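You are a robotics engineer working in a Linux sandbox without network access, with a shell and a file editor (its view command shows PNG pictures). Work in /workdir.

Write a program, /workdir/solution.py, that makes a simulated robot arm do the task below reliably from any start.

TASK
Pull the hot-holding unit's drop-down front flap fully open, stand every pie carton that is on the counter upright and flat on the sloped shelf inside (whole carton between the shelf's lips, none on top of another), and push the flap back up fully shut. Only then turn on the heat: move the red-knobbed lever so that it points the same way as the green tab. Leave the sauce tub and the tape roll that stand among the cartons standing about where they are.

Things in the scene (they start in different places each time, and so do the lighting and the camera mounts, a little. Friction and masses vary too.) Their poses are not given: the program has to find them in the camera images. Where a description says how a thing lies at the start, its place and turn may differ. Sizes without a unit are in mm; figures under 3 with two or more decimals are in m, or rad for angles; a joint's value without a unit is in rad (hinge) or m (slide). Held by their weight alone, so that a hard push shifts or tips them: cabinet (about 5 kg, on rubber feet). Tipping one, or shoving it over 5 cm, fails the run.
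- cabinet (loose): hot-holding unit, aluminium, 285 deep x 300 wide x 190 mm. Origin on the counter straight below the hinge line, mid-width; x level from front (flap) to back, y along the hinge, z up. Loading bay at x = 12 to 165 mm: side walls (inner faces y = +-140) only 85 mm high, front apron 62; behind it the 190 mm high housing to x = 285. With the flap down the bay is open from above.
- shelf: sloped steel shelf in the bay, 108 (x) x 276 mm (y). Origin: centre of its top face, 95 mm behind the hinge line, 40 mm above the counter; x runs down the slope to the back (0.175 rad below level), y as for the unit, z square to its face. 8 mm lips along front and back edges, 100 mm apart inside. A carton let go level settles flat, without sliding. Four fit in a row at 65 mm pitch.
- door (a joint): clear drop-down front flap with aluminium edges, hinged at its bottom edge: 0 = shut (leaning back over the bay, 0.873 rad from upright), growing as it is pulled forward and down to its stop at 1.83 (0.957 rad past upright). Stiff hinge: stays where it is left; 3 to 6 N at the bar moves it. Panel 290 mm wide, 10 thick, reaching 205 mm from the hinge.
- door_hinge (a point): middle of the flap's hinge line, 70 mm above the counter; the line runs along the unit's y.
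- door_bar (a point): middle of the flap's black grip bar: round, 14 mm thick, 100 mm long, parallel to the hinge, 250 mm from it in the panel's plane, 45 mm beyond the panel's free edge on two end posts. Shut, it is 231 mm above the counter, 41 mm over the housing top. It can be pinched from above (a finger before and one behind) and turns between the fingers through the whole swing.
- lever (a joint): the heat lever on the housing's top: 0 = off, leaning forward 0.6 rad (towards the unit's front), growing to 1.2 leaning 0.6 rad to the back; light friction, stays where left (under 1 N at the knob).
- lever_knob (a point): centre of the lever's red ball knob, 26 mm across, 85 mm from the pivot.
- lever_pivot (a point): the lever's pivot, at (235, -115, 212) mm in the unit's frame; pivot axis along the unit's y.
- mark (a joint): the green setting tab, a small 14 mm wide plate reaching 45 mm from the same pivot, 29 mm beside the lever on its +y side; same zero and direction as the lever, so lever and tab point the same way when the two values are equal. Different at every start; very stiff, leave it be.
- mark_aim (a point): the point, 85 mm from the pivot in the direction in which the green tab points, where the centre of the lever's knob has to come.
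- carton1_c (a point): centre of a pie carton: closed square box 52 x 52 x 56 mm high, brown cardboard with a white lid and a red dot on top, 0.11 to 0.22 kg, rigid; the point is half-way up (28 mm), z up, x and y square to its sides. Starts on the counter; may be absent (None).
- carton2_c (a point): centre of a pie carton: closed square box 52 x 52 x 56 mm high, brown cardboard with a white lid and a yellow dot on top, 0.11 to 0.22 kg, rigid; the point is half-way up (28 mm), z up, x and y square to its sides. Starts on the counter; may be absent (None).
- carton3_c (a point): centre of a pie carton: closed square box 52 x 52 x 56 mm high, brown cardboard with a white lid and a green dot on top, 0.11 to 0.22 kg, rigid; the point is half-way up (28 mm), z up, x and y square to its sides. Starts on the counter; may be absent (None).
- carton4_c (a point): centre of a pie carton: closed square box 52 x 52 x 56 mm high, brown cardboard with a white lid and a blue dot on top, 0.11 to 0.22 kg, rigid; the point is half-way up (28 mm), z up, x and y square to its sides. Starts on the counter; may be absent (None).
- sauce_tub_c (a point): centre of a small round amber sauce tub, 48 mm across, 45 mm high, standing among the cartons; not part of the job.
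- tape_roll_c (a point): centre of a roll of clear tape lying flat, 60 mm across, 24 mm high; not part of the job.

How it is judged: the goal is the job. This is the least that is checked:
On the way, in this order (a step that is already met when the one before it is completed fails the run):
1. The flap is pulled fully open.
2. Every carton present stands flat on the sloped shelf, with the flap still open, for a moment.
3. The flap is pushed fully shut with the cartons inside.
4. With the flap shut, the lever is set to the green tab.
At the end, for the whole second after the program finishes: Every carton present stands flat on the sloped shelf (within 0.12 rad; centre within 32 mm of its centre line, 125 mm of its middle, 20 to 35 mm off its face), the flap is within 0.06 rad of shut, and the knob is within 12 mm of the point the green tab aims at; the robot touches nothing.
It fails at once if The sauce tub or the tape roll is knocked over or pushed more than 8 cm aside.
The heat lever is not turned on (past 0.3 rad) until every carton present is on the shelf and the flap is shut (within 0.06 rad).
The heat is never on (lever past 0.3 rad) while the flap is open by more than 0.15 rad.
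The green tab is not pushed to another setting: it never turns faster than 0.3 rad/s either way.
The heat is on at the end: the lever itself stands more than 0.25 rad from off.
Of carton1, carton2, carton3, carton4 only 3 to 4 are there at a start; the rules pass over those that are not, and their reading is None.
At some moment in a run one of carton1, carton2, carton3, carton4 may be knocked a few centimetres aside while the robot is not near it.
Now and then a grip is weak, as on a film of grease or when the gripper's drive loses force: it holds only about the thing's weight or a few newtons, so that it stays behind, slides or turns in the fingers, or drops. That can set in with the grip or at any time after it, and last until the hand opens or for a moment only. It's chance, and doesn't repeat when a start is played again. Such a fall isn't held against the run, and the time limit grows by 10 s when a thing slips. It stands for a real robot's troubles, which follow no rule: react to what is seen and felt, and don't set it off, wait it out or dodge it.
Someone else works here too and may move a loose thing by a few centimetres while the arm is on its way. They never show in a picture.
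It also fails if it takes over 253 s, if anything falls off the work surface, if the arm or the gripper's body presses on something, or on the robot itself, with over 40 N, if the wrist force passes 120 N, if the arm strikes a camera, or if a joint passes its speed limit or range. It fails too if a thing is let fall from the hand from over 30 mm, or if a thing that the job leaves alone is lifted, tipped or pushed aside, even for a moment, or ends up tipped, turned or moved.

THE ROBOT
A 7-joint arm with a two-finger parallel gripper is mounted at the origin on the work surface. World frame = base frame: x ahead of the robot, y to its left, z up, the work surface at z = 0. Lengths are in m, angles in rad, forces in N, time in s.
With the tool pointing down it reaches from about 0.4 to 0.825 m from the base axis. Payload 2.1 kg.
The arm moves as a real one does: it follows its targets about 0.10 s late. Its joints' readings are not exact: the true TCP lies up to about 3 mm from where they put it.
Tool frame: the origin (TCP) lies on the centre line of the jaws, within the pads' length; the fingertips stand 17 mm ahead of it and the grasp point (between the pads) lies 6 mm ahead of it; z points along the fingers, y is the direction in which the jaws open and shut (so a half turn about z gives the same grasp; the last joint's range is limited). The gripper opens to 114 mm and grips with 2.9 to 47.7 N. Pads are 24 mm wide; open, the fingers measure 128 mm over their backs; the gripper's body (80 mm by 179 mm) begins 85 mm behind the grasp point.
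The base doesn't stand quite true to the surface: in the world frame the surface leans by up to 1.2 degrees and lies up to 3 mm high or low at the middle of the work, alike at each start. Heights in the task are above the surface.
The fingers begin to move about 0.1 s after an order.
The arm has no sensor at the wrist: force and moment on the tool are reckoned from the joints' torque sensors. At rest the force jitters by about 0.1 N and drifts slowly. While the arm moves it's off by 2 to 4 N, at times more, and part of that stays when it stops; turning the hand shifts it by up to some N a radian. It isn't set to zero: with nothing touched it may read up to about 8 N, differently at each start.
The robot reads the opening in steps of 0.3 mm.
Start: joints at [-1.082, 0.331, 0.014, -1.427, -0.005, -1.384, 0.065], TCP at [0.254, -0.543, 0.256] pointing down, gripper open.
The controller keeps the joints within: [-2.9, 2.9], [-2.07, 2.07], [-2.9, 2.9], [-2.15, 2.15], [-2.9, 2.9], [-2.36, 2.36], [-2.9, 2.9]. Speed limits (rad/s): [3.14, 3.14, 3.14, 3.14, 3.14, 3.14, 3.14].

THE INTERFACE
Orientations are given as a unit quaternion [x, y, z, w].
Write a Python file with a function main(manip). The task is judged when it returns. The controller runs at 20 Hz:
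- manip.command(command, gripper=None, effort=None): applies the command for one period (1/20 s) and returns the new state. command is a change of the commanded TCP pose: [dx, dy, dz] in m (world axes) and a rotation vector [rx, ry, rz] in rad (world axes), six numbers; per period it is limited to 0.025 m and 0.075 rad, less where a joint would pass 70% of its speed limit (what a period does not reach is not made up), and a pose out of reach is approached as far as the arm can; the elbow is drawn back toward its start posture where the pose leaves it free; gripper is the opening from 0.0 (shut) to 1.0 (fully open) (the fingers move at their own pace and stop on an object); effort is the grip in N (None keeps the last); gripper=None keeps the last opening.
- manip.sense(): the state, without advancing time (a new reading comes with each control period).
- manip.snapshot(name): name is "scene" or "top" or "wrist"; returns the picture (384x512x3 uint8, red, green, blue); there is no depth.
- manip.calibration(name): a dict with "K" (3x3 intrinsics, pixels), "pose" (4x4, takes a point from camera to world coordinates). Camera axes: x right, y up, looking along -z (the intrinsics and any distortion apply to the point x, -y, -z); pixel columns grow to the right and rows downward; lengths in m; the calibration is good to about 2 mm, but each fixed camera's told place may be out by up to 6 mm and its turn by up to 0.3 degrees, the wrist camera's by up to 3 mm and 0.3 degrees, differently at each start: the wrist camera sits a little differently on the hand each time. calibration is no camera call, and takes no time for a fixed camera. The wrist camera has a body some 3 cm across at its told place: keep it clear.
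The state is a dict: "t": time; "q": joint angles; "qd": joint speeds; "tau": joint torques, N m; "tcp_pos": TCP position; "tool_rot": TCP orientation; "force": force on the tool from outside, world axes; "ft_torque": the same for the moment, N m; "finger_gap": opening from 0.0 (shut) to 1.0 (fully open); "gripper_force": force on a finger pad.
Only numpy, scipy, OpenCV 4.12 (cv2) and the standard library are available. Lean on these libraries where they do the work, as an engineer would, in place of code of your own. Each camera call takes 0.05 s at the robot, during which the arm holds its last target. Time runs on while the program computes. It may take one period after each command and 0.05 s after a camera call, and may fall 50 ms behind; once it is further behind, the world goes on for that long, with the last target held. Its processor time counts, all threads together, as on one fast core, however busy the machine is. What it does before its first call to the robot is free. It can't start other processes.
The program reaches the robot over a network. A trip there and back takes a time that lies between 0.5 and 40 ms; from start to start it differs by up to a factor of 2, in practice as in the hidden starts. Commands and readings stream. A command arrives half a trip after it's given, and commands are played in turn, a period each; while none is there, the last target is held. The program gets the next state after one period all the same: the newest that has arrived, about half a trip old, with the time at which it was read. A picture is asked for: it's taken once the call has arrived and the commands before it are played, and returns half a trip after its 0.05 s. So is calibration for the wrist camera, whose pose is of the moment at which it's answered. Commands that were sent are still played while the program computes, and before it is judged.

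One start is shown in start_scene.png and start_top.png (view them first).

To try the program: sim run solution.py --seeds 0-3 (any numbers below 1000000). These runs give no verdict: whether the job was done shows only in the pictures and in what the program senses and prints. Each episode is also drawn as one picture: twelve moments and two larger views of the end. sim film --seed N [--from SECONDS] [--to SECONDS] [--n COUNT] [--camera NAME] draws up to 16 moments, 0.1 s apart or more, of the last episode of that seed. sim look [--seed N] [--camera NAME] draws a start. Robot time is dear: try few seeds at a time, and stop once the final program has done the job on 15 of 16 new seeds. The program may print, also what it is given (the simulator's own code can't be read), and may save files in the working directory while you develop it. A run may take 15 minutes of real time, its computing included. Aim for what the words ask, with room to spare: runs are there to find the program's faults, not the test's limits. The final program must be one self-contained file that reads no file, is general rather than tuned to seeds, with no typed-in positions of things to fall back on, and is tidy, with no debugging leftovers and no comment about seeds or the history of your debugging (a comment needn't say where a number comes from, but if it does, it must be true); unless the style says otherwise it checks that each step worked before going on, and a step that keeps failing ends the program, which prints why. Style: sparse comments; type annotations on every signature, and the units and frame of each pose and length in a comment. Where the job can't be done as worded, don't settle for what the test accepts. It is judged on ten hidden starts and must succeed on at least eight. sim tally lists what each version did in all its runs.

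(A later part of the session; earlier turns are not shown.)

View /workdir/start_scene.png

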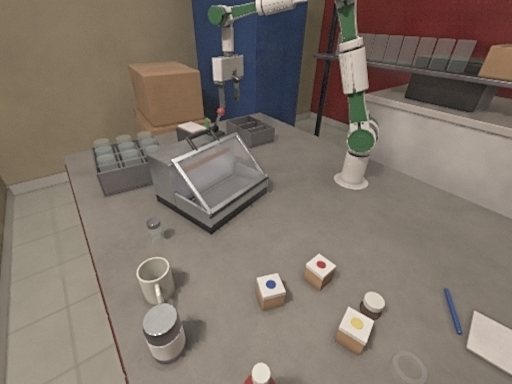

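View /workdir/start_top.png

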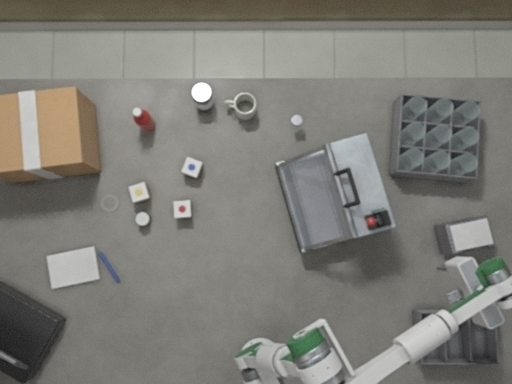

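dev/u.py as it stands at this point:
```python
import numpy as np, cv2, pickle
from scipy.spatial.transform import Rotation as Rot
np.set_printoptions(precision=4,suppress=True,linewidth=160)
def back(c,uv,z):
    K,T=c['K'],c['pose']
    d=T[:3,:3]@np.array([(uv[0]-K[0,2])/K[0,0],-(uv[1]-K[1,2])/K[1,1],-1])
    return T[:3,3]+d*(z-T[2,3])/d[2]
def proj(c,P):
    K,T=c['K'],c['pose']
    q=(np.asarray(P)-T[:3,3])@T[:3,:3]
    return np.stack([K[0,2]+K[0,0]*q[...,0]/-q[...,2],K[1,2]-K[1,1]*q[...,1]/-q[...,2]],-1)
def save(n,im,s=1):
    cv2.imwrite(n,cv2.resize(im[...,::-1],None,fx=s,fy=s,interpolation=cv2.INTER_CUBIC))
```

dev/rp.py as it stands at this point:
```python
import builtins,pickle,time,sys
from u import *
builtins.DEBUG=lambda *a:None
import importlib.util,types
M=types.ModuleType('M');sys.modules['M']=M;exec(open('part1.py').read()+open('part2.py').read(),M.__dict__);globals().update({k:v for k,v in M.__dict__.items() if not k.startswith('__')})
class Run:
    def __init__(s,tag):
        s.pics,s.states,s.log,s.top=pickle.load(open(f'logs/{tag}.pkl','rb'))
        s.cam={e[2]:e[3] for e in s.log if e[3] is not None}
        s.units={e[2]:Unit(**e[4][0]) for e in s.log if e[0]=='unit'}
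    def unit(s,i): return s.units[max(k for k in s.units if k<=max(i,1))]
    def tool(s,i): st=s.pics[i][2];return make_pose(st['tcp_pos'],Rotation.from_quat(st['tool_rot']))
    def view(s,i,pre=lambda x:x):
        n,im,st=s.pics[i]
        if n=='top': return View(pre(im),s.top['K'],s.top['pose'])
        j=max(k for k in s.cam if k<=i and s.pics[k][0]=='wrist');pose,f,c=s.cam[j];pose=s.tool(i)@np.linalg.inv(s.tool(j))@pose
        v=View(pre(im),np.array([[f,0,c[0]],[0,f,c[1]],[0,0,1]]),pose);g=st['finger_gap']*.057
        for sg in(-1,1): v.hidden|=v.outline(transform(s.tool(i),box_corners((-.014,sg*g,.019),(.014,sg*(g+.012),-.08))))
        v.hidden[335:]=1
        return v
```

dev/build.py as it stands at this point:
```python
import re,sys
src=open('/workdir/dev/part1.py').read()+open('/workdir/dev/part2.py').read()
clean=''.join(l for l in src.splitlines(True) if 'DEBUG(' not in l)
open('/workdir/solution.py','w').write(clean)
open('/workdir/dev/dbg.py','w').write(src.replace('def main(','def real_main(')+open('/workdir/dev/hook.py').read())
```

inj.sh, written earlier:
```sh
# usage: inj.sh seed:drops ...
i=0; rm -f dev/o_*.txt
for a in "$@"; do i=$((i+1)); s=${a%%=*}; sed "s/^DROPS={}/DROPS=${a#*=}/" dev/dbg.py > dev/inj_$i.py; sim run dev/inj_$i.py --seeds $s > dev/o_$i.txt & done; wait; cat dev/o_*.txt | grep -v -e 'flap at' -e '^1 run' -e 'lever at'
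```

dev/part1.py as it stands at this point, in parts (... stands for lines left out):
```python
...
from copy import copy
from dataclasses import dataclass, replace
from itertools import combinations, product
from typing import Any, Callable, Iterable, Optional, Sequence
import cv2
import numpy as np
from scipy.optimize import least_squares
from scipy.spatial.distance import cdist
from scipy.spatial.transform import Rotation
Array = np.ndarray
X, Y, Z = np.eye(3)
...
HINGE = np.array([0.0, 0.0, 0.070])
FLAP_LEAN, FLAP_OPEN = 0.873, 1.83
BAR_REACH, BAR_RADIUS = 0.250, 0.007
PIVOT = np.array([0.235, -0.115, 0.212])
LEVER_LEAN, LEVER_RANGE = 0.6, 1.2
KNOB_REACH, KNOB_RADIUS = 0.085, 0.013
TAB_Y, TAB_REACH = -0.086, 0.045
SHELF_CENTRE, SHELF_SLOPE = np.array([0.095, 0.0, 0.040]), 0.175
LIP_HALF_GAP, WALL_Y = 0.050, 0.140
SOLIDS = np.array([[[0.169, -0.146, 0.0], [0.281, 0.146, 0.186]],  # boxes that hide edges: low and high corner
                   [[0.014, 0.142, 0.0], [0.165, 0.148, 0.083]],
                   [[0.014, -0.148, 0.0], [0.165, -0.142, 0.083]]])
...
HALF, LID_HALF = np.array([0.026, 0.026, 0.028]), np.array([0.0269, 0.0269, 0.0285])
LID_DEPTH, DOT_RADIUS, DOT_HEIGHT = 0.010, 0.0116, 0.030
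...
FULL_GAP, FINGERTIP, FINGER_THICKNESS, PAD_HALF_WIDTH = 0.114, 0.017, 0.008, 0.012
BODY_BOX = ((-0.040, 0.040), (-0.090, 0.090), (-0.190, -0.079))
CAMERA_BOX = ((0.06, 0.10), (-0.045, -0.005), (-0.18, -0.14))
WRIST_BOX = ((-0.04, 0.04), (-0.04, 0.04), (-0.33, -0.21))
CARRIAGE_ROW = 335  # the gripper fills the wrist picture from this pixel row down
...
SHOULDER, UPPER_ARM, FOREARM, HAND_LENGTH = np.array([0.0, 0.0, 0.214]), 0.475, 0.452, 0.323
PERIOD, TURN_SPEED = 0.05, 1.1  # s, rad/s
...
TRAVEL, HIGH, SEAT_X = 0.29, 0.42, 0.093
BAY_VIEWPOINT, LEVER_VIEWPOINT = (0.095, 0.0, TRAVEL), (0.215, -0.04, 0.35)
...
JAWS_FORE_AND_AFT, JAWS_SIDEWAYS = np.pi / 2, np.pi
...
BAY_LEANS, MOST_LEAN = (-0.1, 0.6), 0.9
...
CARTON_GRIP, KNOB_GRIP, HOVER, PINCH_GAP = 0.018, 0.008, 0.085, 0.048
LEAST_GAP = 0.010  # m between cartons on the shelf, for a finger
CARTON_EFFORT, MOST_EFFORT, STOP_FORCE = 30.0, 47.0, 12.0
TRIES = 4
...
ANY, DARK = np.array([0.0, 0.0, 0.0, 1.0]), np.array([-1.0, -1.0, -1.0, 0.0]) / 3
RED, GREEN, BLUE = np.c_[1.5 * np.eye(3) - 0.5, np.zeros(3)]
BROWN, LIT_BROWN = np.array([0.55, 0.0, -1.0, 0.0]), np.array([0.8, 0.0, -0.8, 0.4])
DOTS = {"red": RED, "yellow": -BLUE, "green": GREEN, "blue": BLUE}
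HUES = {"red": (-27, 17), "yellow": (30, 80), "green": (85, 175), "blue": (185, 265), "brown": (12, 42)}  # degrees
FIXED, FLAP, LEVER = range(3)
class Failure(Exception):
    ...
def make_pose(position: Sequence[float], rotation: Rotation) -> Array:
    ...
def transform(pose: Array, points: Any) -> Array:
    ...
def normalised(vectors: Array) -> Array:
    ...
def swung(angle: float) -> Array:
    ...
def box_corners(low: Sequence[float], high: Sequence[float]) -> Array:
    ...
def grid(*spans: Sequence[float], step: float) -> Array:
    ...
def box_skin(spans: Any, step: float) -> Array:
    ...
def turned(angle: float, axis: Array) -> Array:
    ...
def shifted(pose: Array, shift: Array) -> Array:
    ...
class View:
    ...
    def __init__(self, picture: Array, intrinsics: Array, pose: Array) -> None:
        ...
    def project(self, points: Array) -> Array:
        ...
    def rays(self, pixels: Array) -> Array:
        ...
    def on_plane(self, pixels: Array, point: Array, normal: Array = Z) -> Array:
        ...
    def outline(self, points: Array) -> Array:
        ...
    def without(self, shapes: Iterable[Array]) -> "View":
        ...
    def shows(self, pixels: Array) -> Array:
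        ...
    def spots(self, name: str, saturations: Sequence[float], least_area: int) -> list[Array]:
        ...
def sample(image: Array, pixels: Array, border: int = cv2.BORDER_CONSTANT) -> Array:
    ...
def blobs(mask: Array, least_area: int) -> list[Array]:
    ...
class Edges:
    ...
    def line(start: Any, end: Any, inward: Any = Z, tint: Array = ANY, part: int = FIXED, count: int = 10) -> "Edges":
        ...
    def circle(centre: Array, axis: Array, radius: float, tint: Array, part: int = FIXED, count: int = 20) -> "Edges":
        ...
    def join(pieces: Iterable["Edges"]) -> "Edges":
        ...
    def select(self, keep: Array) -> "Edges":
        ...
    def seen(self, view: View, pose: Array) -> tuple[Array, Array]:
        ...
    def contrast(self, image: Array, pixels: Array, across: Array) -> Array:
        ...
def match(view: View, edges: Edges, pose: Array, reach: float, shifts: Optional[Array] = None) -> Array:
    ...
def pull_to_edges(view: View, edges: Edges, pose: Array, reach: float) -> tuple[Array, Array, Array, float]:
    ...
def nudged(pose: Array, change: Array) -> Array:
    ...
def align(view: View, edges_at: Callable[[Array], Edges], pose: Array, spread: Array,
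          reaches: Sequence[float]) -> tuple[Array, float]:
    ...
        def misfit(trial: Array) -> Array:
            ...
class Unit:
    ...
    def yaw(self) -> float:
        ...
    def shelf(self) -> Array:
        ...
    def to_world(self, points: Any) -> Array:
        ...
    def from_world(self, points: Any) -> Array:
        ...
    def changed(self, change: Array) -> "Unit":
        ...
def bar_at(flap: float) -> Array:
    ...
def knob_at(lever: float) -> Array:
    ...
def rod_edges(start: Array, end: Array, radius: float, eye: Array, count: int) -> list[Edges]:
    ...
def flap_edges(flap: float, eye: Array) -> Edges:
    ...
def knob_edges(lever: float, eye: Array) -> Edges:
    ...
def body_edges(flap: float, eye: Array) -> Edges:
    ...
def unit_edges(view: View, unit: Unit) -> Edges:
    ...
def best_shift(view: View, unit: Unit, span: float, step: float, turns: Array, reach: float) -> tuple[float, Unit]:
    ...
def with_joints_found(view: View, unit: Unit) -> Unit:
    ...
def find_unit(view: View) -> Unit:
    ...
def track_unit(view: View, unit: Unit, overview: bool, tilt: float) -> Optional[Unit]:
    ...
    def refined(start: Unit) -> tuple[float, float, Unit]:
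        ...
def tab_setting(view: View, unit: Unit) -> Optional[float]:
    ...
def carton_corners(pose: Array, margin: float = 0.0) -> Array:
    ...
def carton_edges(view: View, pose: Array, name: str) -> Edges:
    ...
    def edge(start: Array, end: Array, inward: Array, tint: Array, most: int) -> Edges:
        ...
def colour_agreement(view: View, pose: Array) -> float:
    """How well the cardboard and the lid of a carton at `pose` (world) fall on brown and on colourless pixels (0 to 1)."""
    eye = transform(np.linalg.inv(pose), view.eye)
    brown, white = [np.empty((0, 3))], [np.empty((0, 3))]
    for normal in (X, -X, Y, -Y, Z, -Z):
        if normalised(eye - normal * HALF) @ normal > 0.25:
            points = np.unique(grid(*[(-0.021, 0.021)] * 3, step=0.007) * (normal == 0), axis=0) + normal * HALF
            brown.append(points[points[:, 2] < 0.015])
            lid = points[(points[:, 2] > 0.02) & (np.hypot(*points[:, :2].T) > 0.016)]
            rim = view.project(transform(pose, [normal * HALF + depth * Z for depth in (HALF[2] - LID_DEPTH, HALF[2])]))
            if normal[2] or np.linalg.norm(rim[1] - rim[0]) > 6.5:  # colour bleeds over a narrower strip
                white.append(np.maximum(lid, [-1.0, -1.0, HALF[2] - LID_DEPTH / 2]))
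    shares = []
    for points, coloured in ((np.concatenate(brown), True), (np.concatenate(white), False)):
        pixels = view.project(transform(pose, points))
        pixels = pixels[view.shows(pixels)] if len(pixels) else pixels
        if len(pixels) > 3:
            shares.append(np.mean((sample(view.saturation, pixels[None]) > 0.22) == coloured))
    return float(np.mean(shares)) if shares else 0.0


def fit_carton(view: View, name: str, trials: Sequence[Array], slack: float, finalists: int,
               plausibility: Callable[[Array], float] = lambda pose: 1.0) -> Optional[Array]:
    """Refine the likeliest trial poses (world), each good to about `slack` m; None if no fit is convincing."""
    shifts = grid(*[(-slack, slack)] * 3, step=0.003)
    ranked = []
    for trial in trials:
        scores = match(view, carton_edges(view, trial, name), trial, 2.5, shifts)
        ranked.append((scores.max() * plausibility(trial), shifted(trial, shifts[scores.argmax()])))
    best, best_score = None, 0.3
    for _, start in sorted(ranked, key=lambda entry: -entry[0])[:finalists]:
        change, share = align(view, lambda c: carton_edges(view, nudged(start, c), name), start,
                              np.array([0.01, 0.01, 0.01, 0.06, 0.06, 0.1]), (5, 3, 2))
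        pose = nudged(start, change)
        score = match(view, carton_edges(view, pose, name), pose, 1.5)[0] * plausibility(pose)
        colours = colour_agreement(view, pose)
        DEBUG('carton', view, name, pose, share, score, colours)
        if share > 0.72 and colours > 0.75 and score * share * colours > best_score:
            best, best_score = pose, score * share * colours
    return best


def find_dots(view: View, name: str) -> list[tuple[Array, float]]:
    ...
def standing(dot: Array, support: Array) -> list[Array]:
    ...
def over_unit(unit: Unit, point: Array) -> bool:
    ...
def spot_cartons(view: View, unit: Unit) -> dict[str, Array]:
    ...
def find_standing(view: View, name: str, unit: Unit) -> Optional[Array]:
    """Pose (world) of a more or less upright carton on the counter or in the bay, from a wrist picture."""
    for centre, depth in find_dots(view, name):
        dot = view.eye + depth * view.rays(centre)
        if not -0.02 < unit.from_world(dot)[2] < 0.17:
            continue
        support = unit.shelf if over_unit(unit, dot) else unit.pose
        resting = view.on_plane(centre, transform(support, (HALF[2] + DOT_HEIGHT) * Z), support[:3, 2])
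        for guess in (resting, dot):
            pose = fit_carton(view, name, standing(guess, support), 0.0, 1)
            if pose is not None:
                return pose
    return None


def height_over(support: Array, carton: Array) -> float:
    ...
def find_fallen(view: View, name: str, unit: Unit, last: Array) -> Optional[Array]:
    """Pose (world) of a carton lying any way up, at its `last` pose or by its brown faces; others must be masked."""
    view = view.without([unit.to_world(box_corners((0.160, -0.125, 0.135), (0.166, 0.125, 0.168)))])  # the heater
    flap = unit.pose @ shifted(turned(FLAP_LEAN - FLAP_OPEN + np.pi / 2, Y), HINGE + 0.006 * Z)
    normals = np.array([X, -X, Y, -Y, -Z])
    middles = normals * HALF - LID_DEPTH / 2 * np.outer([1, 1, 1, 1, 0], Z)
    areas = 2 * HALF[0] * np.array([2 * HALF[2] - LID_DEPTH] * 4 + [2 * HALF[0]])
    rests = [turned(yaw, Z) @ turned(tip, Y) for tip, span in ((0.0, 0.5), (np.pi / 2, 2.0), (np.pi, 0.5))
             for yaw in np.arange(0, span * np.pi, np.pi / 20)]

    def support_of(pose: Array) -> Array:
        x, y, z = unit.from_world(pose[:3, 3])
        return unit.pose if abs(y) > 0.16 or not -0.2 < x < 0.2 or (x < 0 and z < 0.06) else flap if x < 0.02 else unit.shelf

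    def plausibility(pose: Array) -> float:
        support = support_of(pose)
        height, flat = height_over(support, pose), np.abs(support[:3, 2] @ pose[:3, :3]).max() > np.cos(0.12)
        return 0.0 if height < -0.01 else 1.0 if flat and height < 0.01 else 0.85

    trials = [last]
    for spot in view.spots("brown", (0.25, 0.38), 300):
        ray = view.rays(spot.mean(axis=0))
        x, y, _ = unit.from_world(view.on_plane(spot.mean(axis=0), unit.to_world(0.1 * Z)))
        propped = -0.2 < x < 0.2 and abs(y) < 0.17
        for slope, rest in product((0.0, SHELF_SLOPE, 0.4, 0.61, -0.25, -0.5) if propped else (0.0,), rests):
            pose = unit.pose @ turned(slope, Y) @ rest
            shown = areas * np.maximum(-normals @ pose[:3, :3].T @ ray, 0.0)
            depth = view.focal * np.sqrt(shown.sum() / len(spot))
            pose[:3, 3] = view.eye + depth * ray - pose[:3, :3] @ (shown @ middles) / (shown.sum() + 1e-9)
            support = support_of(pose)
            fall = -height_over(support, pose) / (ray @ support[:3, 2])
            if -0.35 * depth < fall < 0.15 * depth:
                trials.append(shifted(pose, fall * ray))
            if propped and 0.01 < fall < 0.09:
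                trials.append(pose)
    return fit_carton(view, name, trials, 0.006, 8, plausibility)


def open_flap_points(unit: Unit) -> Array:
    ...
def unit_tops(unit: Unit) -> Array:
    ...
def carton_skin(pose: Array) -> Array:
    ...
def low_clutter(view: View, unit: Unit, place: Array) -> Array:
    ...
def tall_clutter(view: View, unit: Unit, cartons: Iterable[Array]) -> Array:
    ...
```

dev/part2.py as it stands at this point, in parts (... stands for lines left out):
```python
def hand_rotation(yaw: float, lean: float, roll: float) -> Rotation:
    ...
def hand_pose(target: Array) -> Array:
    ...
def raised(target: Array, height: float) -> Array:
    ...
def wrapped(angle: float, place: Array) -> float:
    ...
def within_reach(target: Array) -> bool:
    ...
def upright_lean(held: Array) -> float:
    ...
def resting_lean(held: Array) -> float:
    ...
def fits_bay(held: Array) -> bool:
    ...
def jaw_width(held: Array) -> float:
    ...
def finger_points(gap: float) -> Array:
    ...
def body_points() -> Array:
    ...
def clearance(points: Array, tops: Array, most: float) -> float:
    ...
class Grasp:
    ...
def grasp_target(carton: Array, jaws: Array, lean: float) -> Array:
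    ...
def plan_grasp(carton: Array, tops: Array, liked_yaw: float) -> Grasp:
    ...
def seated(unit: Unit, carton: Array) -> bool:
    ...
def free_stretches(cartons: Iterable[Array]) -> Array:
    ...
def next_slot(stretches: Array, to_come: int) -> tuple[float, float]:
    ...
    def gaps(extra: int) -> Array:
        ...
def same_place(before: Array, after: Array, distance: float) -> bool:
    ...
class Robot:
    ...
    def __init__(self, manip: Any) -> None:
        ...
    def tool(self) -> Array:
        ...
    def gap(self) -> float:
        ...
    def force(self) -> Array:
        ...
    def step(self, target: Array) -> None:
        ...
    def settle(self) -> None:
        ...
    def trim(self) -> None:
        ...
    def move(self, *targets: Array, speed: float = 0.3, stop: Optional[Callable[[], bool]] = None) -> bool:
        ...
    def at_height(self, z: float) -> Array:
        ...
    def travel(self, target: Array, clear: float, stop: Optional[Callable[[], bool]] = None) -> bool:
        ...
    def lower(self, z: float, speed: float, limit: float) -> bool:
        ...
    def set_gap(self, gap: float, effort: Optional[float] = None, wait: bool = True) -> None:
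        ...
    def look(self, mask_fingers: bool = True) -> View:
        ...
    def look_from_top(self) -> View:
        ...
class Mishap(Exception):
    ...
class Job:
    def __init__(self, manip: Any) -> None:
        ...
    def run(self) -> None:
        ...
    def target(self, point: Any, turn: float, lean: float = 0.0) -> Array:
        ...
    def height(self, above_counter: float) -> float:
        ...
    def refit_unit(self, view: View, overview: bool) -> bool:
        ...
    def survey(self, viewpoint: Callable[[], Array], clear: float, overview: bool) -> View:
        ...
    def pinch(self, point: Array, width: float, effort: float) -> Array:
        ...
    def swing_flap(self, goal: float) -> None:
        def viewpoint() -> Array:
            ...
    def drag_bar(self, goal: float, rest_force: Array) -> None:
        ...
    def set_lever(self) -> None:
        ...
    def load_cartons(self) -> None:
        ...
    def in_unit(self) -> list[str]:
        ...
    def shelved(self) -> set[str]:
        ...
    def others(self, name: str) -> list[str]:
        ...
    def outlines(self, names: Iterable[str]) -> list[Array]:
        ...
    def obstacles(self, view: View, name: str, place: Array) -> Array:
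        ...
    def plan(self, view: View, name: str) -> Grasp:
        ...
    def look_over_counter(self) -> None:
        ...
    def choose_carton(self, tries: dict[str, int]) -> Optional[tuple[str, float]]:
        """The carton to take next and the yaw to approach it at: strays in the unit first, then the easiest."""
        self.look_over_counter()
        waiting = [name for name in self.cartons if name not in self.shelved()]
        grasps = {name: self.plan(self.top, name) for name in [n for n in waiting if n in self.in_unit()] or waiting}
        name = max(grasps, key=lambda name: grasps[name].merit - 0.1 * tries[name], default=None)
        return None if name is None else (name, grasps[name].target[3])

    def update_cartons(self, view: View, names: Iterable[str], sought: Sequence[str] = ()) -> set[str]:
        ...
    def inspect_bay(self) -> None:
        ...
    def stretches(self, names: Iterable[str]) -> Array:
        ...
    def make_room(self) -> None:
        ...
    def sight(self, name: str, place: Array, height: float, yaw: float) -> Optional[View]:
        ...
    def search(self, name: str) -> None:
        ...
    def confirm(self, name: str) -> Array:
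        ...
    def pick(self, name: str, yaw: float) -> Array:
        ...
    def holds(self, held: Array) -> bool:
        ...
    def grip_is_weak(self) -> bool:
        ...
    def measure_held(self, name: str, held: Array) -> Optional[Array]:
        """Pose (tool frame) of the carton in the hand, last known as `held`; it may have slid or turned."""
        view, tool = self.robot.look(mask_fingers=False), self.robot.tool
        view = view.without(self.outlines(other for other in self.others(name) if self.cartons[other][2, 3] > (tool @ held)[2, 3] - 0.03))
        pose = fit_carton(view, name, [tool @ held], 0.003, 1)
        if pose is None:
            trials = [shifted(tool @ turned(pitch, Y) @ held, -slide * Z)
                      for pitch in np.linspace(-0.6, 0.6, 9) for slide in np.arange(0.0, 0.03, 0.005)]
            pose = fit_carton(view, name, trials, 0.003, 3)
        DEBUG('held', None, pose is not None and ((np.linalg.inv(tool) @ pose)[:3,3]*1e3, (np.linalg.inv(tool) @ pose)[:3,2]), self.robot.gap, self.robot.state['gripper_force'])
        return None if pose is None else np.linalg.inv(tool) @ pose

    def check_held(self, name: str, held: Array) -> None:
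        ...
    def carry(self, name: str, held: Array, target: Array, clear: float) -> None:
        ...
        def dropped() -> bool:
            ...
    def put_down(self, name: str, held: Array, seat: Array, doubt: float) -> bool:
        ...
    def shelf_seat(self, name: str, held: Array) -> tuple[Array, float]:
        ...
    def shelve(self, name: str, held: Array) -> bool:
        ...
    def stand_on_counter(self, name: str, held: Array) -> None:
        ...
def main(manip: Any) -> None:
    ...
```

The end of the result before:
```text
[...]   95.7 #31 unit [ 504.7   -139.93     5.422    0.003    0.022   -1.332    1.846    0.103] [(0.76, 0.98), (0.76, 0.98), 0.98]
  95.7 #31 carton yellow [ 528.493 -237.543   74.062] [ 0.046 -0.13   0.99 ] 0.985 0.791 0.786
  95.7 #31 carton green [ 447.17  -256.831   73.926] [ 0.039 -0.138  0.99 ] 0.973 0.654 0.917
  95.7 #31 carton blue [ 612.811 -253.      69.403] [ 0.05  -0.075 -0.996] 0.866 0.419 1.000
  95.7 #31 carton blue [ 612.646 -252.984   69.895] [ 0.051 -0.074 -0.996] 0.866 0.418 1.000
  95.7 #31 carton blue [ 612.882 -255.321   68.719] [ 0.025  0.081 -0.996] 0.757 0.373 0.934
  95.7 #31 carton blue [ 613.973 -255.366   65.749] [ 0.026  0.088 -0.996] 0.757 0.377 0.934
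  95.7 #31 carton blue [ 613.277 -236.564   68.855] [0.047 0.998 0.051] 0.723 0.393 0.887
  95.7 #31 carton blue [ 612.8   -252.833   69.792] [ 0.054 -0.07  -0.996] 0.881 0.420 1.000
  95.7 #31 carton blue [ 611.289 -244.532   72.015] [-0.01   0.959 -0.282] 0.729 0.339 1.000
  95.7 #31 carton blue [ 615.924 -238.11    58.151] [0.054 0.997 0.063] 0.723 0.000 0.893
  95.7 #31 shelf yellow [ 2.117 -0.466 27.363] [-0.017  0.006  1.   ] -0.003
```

```bash
cd /workdir/dev && grep -E '#(16|18|19|20|21) ' logs/7e4490.txt | cut -c1-130 | head -50;  grep -E '#(26|38|40) ' logs/8840eb.txt | cut -c1-130 | head -60; python3 - <<'E'
from u import *
ims=[]
for t,ii in (('7e4490',(16,18,27,29,30)),('8840eb',(26,38,40,32))):
    P=pickle.load(open(f'logs/{t}.pkl','rb'))[0]
    for i in ii:
        im=P[i][1].copy();cv2.putText(im,f'{t}:{i}',(5,20),0,.6,(255,255,0),2);ims.append(im)
save('a.png',np.vstack([np.hstack(ims[r:r+3]) for r in range(0,9,3)]))
E
```

```text
  52.2 #16 carton yellow [ 526.838 -228.74   164.012] [0.011 0.    1.   ] 0.986 0.687 0.619
  52.2 #16 carton yellow [ 526.838 -228.74   164.012] [0.011 0.    1.   ] 0.986 0.687 0.619
  52.2 #16 carton yellow [ 526.884 -228.741  164.034] [0.009 0.001 1.   ] 0.986 0.687 0.619
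  52.2 #16 carton yellow [ 526.855 -228.728  164.081] [0.009 0.003 1.   ] 0.986 0.682 0.619
  52.2 #16 held False 0.052 29.996
  58.7 #18 unit [ 504.766 -139.952    5.466    0.003    0.022   -1.332    1.853    0.103] [(0.78, 0.98), (0.78, 0.98), 0.98]
  58.7 #18 carton yellow [ 528.592 -237.552   73.754] [ 0.043 -0.132  0.99 ] 1.000 0.791 0.738
  58.7 #18 carton yellow [ 528.524 -237.435   74.305] [ 0.042 -0.131  0.99 ] 1.000 0.790 0.738
  58.7 #18 carton green [ 447.246 -256.906   74.283] [ 0.039 -0.13   0.991] 0.973 0.642 0.917
  58.7 #18 carton yellow [ 528.592 -237.552   73.754] [ 0.043 -0.132  0.99 ] 1.000 0.791 0.738
  58.7 #18 carton yellow [ 528.524 -237.435   74.305] [ 0.042 -0.131  0.99 ] 1.000 0.790 0.738
  58.7 #18 carton yellow [ 528.345 -237.353   75.16 ] [ 0.045 -0.123  0.991] 1.000 0.790 0.738
  58.7 #19 spot red 0.550
  58.7 #19 spot yellow 0.550
  58.7 #19 spot green 0.550
  58.7 #19 spot blue 0.882
  60.1 #20 carton yellow [ 528.411 -238.016   73.551] [ 0.047 -0.132  0.99 ] 0.985 0.783 0.690
  60.1 #20 carton yellow [ 528.585 -238.078   73.188] [ 0.042 -0.136  0.99 ] 0.985 0.784 0.690
  60.1 #20 carton yellow [ 528.249 -237.75    75.441] [ 0.043 -0.115  0.992] 1.000 0.788 0.702
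  63.8 #21 carton yellow [ 525.982 -236.779   70.853] [ 0.039 -0.163  0.986] 1.000 0.791 1.000
  63.8 #21 shelf yellow [ 1.264 -2.751 23.921] [ 0.013 -0.009  1.   ] -0.006
  63.8 #21 shelf green [  1.787 -84.037  26.839] [-0.018 -0.     1.   ] -0.002
  82.3 #26 unit [506.544 -99.522   3.927  -0.002   0.014  -1.128   1.849   0.142] [(0.78, 0.97), (0.78, 0.97), 0.97]
  82.3 #26 carton yellow [ 516.018 -196.537   73.877] [ 0.074 -0.119  0.99 ] 0.985 0.749 0.702
  82.3 #26 carton yellow [ 516.12  -196.653   73.291] [ 0.073 -0.12   0.99 ] 0.985 0.748 0.690
  82.3 #26 carton green [ 456.166 -226.95    70.429] [ 0.082 -0.14   0.987] 0.795 0.549 0.845
  82.3 #26 carton yellow [ 516.018 -196.537   73.877] [ 0.074 -0.119  0.99 ] 0.985 0.749 0.702
  82.3 #26 carton yellow [ 516.12  -196.653   73.291] [ 0.073 -0.12   0.99 ] 0.985 0.748 0.690
  82.3 #26 carton yellow [ 516.119 -196.811   73.639] [ 0.071 -0.108  0.992] 0.985 0.747 0.690
 106.0 #38 carton blue [ 575.833 -168.023  162.517] [-0.002  0.004  1.   ] 0.959 0.664 0.583
 106.0 #38 carton blue [ 575.833 -168.023  162.517] [-0.002  0.004  1.   ] 0.959 0.664 0.583
 106.0 #38 carton blue [ 575.82  -167.988  162.58 ] [-0.002  0.004  1.   ] 0.973 0.664 0.583
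 106.0 #38 carton blue [ 575.821 -168.     162.543] [-0.002  0.003  1.   ] 0.932 0.662 0.583
 106.0 #38 held False 0.052 29.994
 112.6 #40 unit [506.655 -99.481   4.03   -0.002   0.014  -1.128   1.852   0.142] [(0.77, 0.96), (0.77, 0.96), 0.96]
 112.6 #40 carton yellow [ 516.464 -196.238   74.33 ] [ 0.07  -0.128  0.989] 0.971 0.754 0.845
 112.6 #40 carton green [ 456.674 -226.058   73.21 ] [ 0.081 -0.141  0.987] 0.836 0.544 0.833
 112.6 #40 carton blue [ 580.043 -173.785   71.081] [ 0.074 -0.129  0.989] 0.863 0.575 0.500
 112.6 #40 carton blue [ 579.637 -173.645   72.385] [ 0.075 -0.128  0.989] 0.863 0.576 0.500
 112.6 #40 carton blue [ 580.043 -173.785   71.081] [ 0.074 -0.129  0.989] 0.863 0.575 0.500
 112.6 #40 carton blue [ 579.637 -173.645   72.385] [ 0.075 -0.128  0.989] 0.863 0.576 0.500
 112.6 #40 carton blue [ 579.741 -173.748   72.59 ] [ 0.066 -0.113  0.991] 0.863 0.571 0.500
```

View /workdir/dev/a.png

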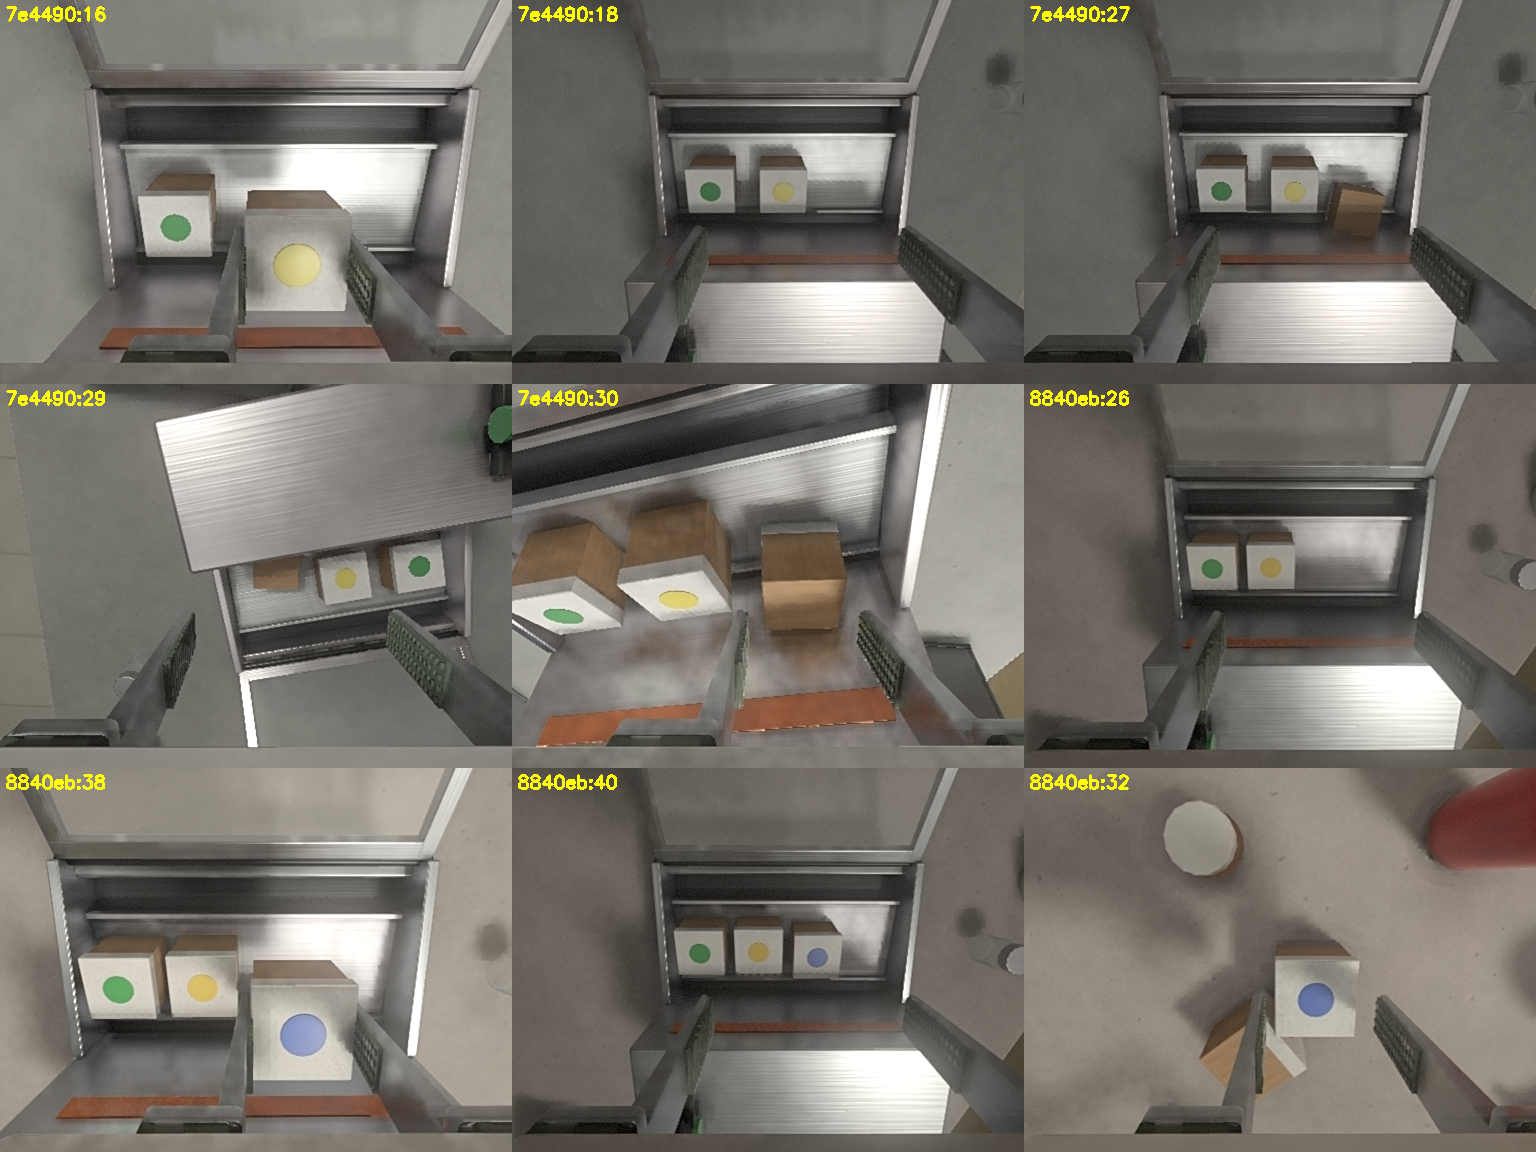

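```bash
cd /workdir/dev && cat > t15.py <<'E'
from rp import *
import glob,os
S=[]
orig=M.sample
for f in sorted(glob.glob('logs/*.pkl')):
    t=os.path.basename(f)[:-4];R=Run(t);seen=set();rows=[]
    for e in R.log:
        if e[0]=='carton' and e[4][2]>.85 and e[4][3]>.5 and e[4][1][2,2]>.95 and (e[2],e[4][0]) not in seen:
            seen.add((e[2],e[4][0]));v=R.view(e[2]);got=[]
            def sm(im,px,*a):
                r=orig(im,px,*a)
                if im is v.saturation: got.append(r.ravel())
                return r
            M.sample=sm;M.colour_agreement(v,e[4][1]);M.sample=orig
            if len(got)==2: rows.append([np.percentile(got[0],30),np.percentile(got[1],80)])
    rows=np.array(rows);print(t,len(rows),np.sort(rows[:,0])[:4].round(2),np.sort(rows[:,1])[-4:].round(2))
E
python3 t15.py
```

```text
01f863 27 [0.2  0.21 0.22 0.23] [0.05 0.05 0.05 0.06]
0b89ad 33 [0.16 0.19 0.19 0.19] [0.04 0.04 0.05 0.05]
199f29 43 [0.07 0.21 0.21 0.22] [0.06 0.07 0.11 0.12]
2871f3 16 [0.09 0.24 0.25 0.26] [0.04 0.05 0.07 0.09]
3e5f15 29 [0.34 0.35 0.35 0.36] [0.03 0.04 0.04 0.05]
5b751d 28 [0.28 0.28 0.31 0.31] [0.05 0.05 0.05 0.05]
6a859c 31 [0.23 0.24 0.24 0.24] [0.05 0.05 0.06 0.06]
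7e4490 29 [0.13 0.18 0.2  0.21] [0.02 0.02 0.02 0.03]
7eaaa6 18 [0.25 0.26 0.26 0.26] [0.06 0.07 0.08 0.09]
Traceback (most recent call last):
  File "/workdir/dev/t15.py", line 8, in <module>
    if e[0]=='carton' and e[4][2]>.85 and e[4][3]>.5 and e[4][1][2,2]>.95 and (e[2],e[4][0]) not in seen:
                                          ~~~~^^^
IndexError: tuple index out of range
```

```bash
cd /workdir/dev && python3 - <<'E'
def rep(a,b):
    global s
    assert s.count(a)==1,(s.count(a),a); s=s.replace(a,b)
def between(a,b): return s[s.index(a):s.index(b)]
s=open('part1.py').read()
rep("pixels[None]) > 0.22) == coloured","pixels[None]) > 0.14) == coloured")
rep('''def fit_carton(view: View, name: str, trials: Sequence[Array], slack: float, finalists: int,
''','''def fit_carton(view: View, name: str, trials: Sequence[Array], slack: float, finalists: int, least_colours: float = 0.75,
''')
rep('''        if share > 0.72 and colours > 0.75 and score * share * colours > best_score:
''','''        if share > 0.72 and colours > least_colours and score * share > 0.3 and score * share * colours > best_score:
''')
rep("best, best_score = None, 0.3\n","best, best_score = None, 0.0\n")
rep("standing(guess, support), 0.0, 1)","standing(guess, support), 0.0, 1, least_colours=0.4)")
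rep("trials, 0.006, 8, plausibility)","trials, 0.006, 8, plausibility=plausibility)")
open('part1.py','w').write(s)
s=open('part2.py').read()
rep('''        return None if name is None else (name, grasps[name].target[3])
''','''        if name is None:
            return None
        plain = self.cartons[name][2, 2] > 0.995 and name not in self.in_unit()
        return name, (grasps[name].target if plain else self.target(SHELF_CENTRE, JAWS_SIDEWAYS))[3]
''')
rep("and the yaw to approach it at:","and the yaw to look at it from:")
rep('''        view = view.without(self.outlines(other for other in self.others(name) if self.cartons[other][2, 3] > (tool @ held)[2, 3] - 0.03))
''','''        beside = [other for other in self.others(name) if self.cartons[other][2, 3] > (tool @ held)[2, 3] - 0.03]
        view = view.without(self.outlines(beside))
''')
open('part2.py','w').write(s)
E
python3 build.py; cd ..; bash dev/inj.sh "15={3:(-0.12,0.25)}" "16={2:(0.03,0.2)}" "17={1:(-0.6,0.12)}" "18={3:(-0.2,0.25)}"
```

```text
seed 15: ran (182.85 s, 11.45 s of it while the program computed)
  peaks (forces smoothed over 0.04 s; joint_speed as a share of its limit): {'wrist_N': 19.03, 'joint_speed': 0.45}; upsets: ['carton4 knocked at 31.7 s']
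  printed:
      38.4 on the shelf: green
      58.2 on the shelf: green, yellow
      70.1 INJECT drop at [-0.113  0.112  0.295]
      71.9 the blue carton fell from the hand
      73.3 on the shelf: green, yellow
      79.7 the blue carton is not where the grasp was planned
      83.5 on the shelf: green, yellow
     110.2 on the shelf: green, yellow
     154.9 on the shelf: blue, green, yellow
     181.1 done
    tag 7e4490
seed 15 drawn, picture: /workdir/pics/film_32_15.png
seed 16: ran (104.88 s, 4.81 s of it while the program computed)
  peaks (forces smoothed over 0.04 s; joint_speed as a share of its limit): {'wrist_N': 20.99, 'joint_speed': 0.4}; upsets: ['carton1 was moved 20 mm at 23.2 s']
  printed:
      39.3 on the shelf: green
      52.2 INJECT drop at [0.044 0.014 0.293]
      53.9 the yellow carton fell from the hand
      55.5 on the shelf: green, yellow
      75.6 on the shelf: green, red, yellow
     103.1 done
    tag f1f21a
seed 16 drawn, picture: /workdir/pics/film_29_16.png
seed 17: ran (149.45 s, 5.55 s of it while the program computed)
  peaks (forces smoothed over 0.04 s; joint_speed as a share of its limit): {'wrist_N': 18.73, 'joint_speed': 0.39}; upsets: ['carton3 knocked at 37.3 s']
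  printed:
      27.9 INJECT drop at [-0.502  0.144  0.132]
      29.2 the red carton fell from the hand
      32.8 on the shelf: nothing
      55.0 on the shelf: yellow
      76.7 on the shelf: blue, yellow
      99.7 on the shelf: blue, green, yellow
     120.7 on the shelf: blue, green, red, yellow
     147.7 done
    tag 6b6843
seed 17 drawn, picture: /workdir/pics/film_31_17.png
seed 18: ran (175.69 s, 11.58 s of it while the program computed)
  peaks (forces smoothed over 0.04 s; joint_speed as a share of its limit): {'wrist_N': 19.57, 'joint_speed': 0.71}; upsets: ['carton2 knocked at 7.2 s', 'carton1 was moved 35 mm at 22.4 s']
  printed:
      23.2 the red carton is not where the grasp was planned
      43.1 on the shelf: blue
      64.0 on the shelf: blue, yellow
      75.1 INJECT drop at [-0.193  0.048  0.297]
      76.5 the green carton fell from the hand
      78.6 on the shelf: blue, yellow
      90.6 a finger met something on the way down
      95.8 on the shelf: blue, yellow
     125.7 on the shelf: blue, green, yellow
     147.0 on the shelf: blue, green, red, yellow
     174.0 done
    tag 91da3f
seed 18 drawn, picture: /workdir/pics/film_30_18.png
```

View /workdir/pics/film_30_18.png

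```bash
cd /workdir/dev && for t in 7e4490 91da3f f1f21a; do echo == $t; grep -v drag logs/$t.txt | grep -e '>>>' -e grasp -e down -e held -e shelf -e seat| sed 's/np.float64//g; s/Grasp(target=array//' | cut -c1-150 | awk '$1>50' | head -70; done; cd ..; sim tally | tail -9
```

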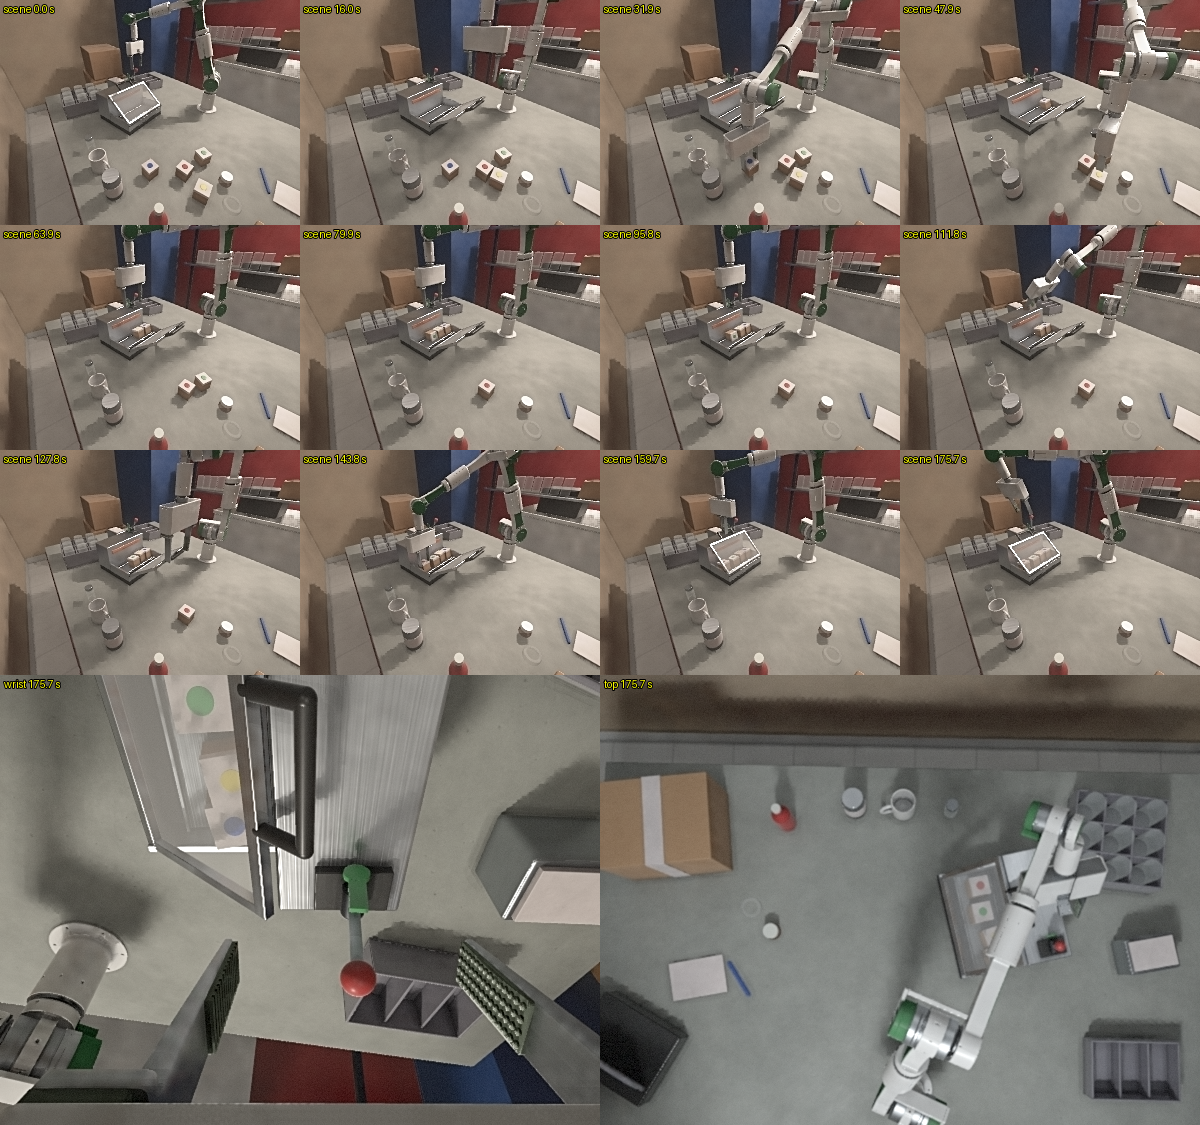

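```text
== 7e4490
  51.8 #16 held (array([ 0.249,  0.289, 18.128]), array([ 0.03,  0.01, -1.  ])) 0.052 29.999
  55.4 #17 seat True [ 0.135 -0.118 -2.44 ]
  58.2 #18 shelf yellow [ 1.746 -0.857 27.686] [-0.021  0.01   1.   ] -0.001
  58.2 #18 shelf green [  1.532 -84.184  26.999] [-0.019 -0.001  1.   ] -0.003
  58.2 >>> on the shelf: green, yellow
  61.8 #20 grasp blue ([0.562, 0.312, 0.038, 2.169, 0.   , 0.   ]), gap=(0.078), merit=(0.9856697004936458))
  67.9 #23 held (array([ 0.38,  0.12, 17.2 ]), array([ 0.031,  0.012, -0.999])) 0.052 29.996
  70.1 >>> INJECT drop at [-0.113  0.112  0.295]
  71.9 >>> the blue carton fell from the hand
  73.3 #24 shelf yellow [ 2.609 -0.342 26.196] [-0.017  0.005  1.   ] 0.004
  73.3 #24 shelf green [  1.68  -84.016  25.977] [ 0.015 -0.004  1.   ] -0.014
  73.3 #24 shelf blue [21.561 76.16  23.545] [-0.53  -0.847 -0.024] -0.028
  73.3 >>> on the shelf: green, yellow
  75.7 #26 grasp blue ([ 0.608, -0.232,  0.089,  1.274,  0.6  , -0.115]), gap=(0.069), merit=(-1.3932362968630851))
  79.7 >>> the blue carton is not where the grasp was planned
  83.5 #28 shelf yellow [ 1.698 -0.857 27.706] [-0.017  0.015  1.   ] 0.010
  83.5 #28 shelf green [  1.151 -84.085  26.26 ] [ 0.001 -0.003  1.   ] -0.002
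  83.5 #28 shelf blue [20.624 75.421 26.01 ] [-0.537 -0.843 -0.032] -0.033
  83.5 >>> on the shelf: green, yellow
  85.9 #30 grasp blue ([ 0.61 , -0.227,  0.081,  1.258,  0.6  ,  0.   ]), gap=(0.069), merit=(-1.3237077944205344))
  95.2 #33 held (array([ 2.13 , -0.118, 17.222]), array([-0.035, -0.998, -0.05 ])) 0.056 29.584
  95.2 #33 down [0.532 0.226 0.042 1.047 0.613 0.   ] 0.929
 104.1 #33 seat True [ 0.17   0.146 -1.054]
 110.2 #34 shelf yellow [ 2.703 -0.501 26.112] [-0.017  0.009  1.   ] -0.005
 110.2 #34 shelf green [  1.969 -83.903  27.6  ] [-0.023 -0.     1.   ] -0.000
 110.2 >>> on the shelf: green, yellow
 114.1 #36 grasp blue ([0.518, 0.224, 0.032, 2.634, 0.8  , 0.   ]), gap=(0.078), merit=(-0.033020498149828326))
 123.1 #39 held (array([ 0.761, -0.177, 20.59 ]), array([ 0.695,  0.016, -0.719])) 0.052 30.000
 123.1 #39 down [ 0.568  0.3    0.038  2.094 -0.769  0.   ] 1.972
 132.0 #39 seat True [0.061 0.575 0.685]
 137.7 #41 grasp blue ([0.562, 0.312, 0.04 , 2.093, 0.   , 0.   ]), gap=(0.078), merit=(0.9886105876719314))
 142.9 #44 held (array([ 0.588,  0.054, 16.422]), array([ 0.03 ,  0.013, -0.999])) 0.052 29.975
 147.5 #45 held (array([ 0.71 ,  0.117, 16.195]), array([ 0.033,  0.009, -0.999])) 0.052 29.976
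 150.9 #46 seat True [ 0.123 -0.136 -1.17 ]
 154.9 #47 shelf yellow [ 1.931 -0.634 27.695] [-0.02   0.008  1.   ] 0.001
 154.9 #47 shelf green [  1.561 -83.994  27.76 ] [-0.019  0.003  1.   ] -0.002
 154.9 #47 shelf blue [ 2.609 83.144 26.331] [-0.02   0.008  1.   ] -0.009
 154.9 >>> on the shelf: blue, green, yellow
 158.3 >>> flap at 1.839 rad
 171.4 >>> flap at -0.005 rad
 173.1 >>> lever at 0.105 rad, tab at 0.676 rad
 181.1 >>> lever at 0.692 rad, tab at 0.676 rad
 181.1 >>> done
== 91da3f
  52.4 #18 held (array([-0.117,  0.465, 17.818]), array([ 0.033, -0.013, -0.999])) 0.052 29.991
  56.7 #19 held (array([-0.156, -0.001, 18.376]), array([ 0.03 , -0.007, -1.   ])) 0.052 29.991
  60.2 #20 seat True [ 0.113 -0.04  -1.795]
  64.0 #21 shelf yellow [ -0.6   -33.307  31.652] [ 0.014 -0.007  1.   ] 0.004
  64.0 #21 shelf blue [ -1.246 -98.953  30.317] [ 0.014 -0.032  0.999] -0.010
  64.0 >>> on the shelf: blue, yellow
  67.4 #23 grasp green ([0.426, 0.281, 0.041, 1.379, 0.   , 0.   ]), gap=(0.078), merit=(0.982539480188373))
  73.2 #26 held (array([ 0.354, -0.4  , 17.011]), array([ 0.031, -0.001, -1.   ])) 0.052 29.975
  75.1 >>> INJECT drop at [-0.193  0.048  0.297]
  76.5 >>> the green carton fell from the hand
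  78.6 #27 shelf yellow [  5.697 -36.331  30.336] [-0.015 -0.034  0.999] -0.001
  78.6 #27 shelf green [22.26  16.155 18.943] [-1.     0.021  0.019] -0.013
  78.6 #27 shelf blue [ -1.27  -98.492  30.646] [ 0.009 -0.047  0.999] 0.012
  78.6 >>> on the shelf: blue, yellow
  80.6 #29 grasp green ([ 0.506, -0.207,  0.078, -1.338, -0.8  ,  0.   ]), gap=(0.06), merit=(-0.4850726068773096))
  90.6 >>> a finger met something on the way down
  95.8 #31 shelf yellow [  2.934 -50.667  33.993] [0.028 0.004 1.   ] 0.160
  95.8 #31 shelf green [19.808 15.21  25.503] [-1.     0.003 -0.005] 0.014
  95.8 #31 shelf blue [   2.399 -104.856   32.149] [0.031 0.019 0.999] 0.119
  95.8 >>> on the shelf: blue, yellow
  98.1 #33 grasp green ([ 0.505, -0.206,  0.081, -1.339, -0.8  ,  0.   ]), gap=(0.071), merit=(-10.643009406475064))
 110.6 #36 held (array([-0.077,  0.826, 22.207]), array([-0.538, -0.005, -0.843])) 0.052 30.000
 116.9 #37 held (array([-1.142,  0.99 , 24.332]), array([-0.53 , -0.001, -0.848])) 0.052 30.000
 121.0 #38 seat False [ 0.288 -0.452 -6.584]
 125.7 #39 shelf yellow [  7.487 -54.645  32.905] [ 0.022 -0.026  0.999] 0.113
 125.7 #39 shelf green [-9.08  19.463 28.96 ] [ 0.009 -0.009  1.   ] -0.000
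 125.7 #39 shelf blue [   3.168 -106.382   33.814] [ 0.031 -0.013  0.999] 0.104
 125.7 >>> on the shelf: blue, green, yellow
 129.8 #41 grasp red ([0.52 , 0.266, 0.04 , 1.772, 0.   , 0.   ]), gap=(0.078), merit=(0.9982352229056018))
 135.0 #44 held (array([-0.169,  0.302, 17.989]), array([ 0.033, -0.005, -0.999])) 0.052 29.982
 139.4 #45 held (array([ 0.382, -0.444, 17.571]), array([ 0.025,  0.006, -1.   ])) 0.052 29.981
 143.1 #46 seat True [ 0.066 -0.055 -1.933]
 147.0 #47 shelf red [-0.619 90.61  32.115] [0.014 0.022 1.   ] 0.005
 147.0 #47 shelf yellow [  7.76  -54.697  32.98 ] [ 0.021 -0.009  1.   ] 0.113
 147.0 #47 shelf green [-8.521 19.553 29.306] [-0.014 -0.01   1.   ] 0.003
 147.0 #47 shelf blue [   3.65  -106.531   33.475] [ 0.029 -0.007  1.   ] 0.104
 147.0 >>> on the shelf: blue, green, red, yellow
 150.4 >>> flap at 1.836 rad
 163.9 >>> flap at 0.002 rad
 165.6 >>> lever at 0.007 rad, tab at 0.535 rad
 174.0 >>> lever at 0.545 rad, tab at 0.543 rad
 174.0 >>> done
== f1f21a
  52.2 >>> INJECT drop at [0.044 0.014 0.293]
  53.9 >>> the yellow carton fell from the hand
  55.5 #16 shelf yellow [17.171  2.115 27.315] [-0.005  0.007  1.   ] -0.215
  55.5 #16 shelf green [  3.343 -83.427  24.716] [-0.011 -0.005  1.   ] -0.000
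  55.5 >>> on the shelf: green, yellow
  59.3 #18 grasp red ([0.672, 0.275, 0.041, 2.048, 0.   , 0.   ]), gap=(0.078), merit=(0.43670654880914256))
  64.6 #21 held (array([ 0.354,  0.149, 17.13 ]), array([ 0.026,  0.004, -1.   ])) 0.052 29.965
  68.5 #22 held (array([ 0.436,  0.014, 16.829]), array([ 0.029,  0.008, -1.   ])) 0.052 29.965
  72.0 #23 seat True [ 0.145 -0.117 -0.869]
  75.6 #24 shelf red [ 3.102 88.352 24.662] [0.009 0.009 1.   ] 0.009
  75.6 #24 shelf yellow [17.003  2.092 27.748] [-0.005  0.007  1.   ] -0.216
  75.6 #24 shelf green [  3.461 -83.352  24.673] [-0.005 -0.008  1.   ] 0.002
  75.6 >>> on the shelf: green, red, yellow
  79.0 >>> flap at 1.847 rad
  92.5 >>> flap at 0.002 rad
  94.2 >>> lever at 0.087 rad, tab at 0.945 rad
 103.1 >>> lever at 0.967 rad, tab at 0.949 rad
 103.1 >>> done
version 19, dev/inj_1.py: 1 runs, on seeds 12; peak wrist force 20 N, highest fall 1 mm, largest shift of a thing to be left alone 0 mm
version 20, dev/inj_3.py: 1 runs, on seeds 14; peak wrist force 20 N, highest fall 185 mm, largest shift of a thing to be left alone 0 mm
version 21, dev/inj_4.py: 1 runs, on seeds 15; peak wrist force 20 N, highest fall 107 mm, largest shift of a thing to be left alone 0 mm
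version 22, dev/inj_2.py: 1 runs, on seeds 8; peak wrist force 23 N, highest fall 21 mm, largest shift of a thing to be left alone 0 mm
version 23, dev/inj_2.py: 1 runs, on seeds 16; peak wrist force 21 N, highest fall 148 mm, largest shift of a thing to be left alone 0 mm
version 24, dev/inj_3.py: 1 runs, on seeds 17; peak wrist force 19 N, highest fall 84 mm, largest shift of a thing to be left alone 0 mm
version 25, dev/inj_4.py: 1 runs, on seeds 18; peak wrist force 20 N, highest fall 54 mm, largest shift of a thing to be left alone 0 mm
version 26, dev/inj_1.py: 1 runs, on seeds 15; peak wrist force 19 N, highest fall 95 mm, largest shift of a thing to be left alone 0 mm
The program as it stands hasn't run.
```

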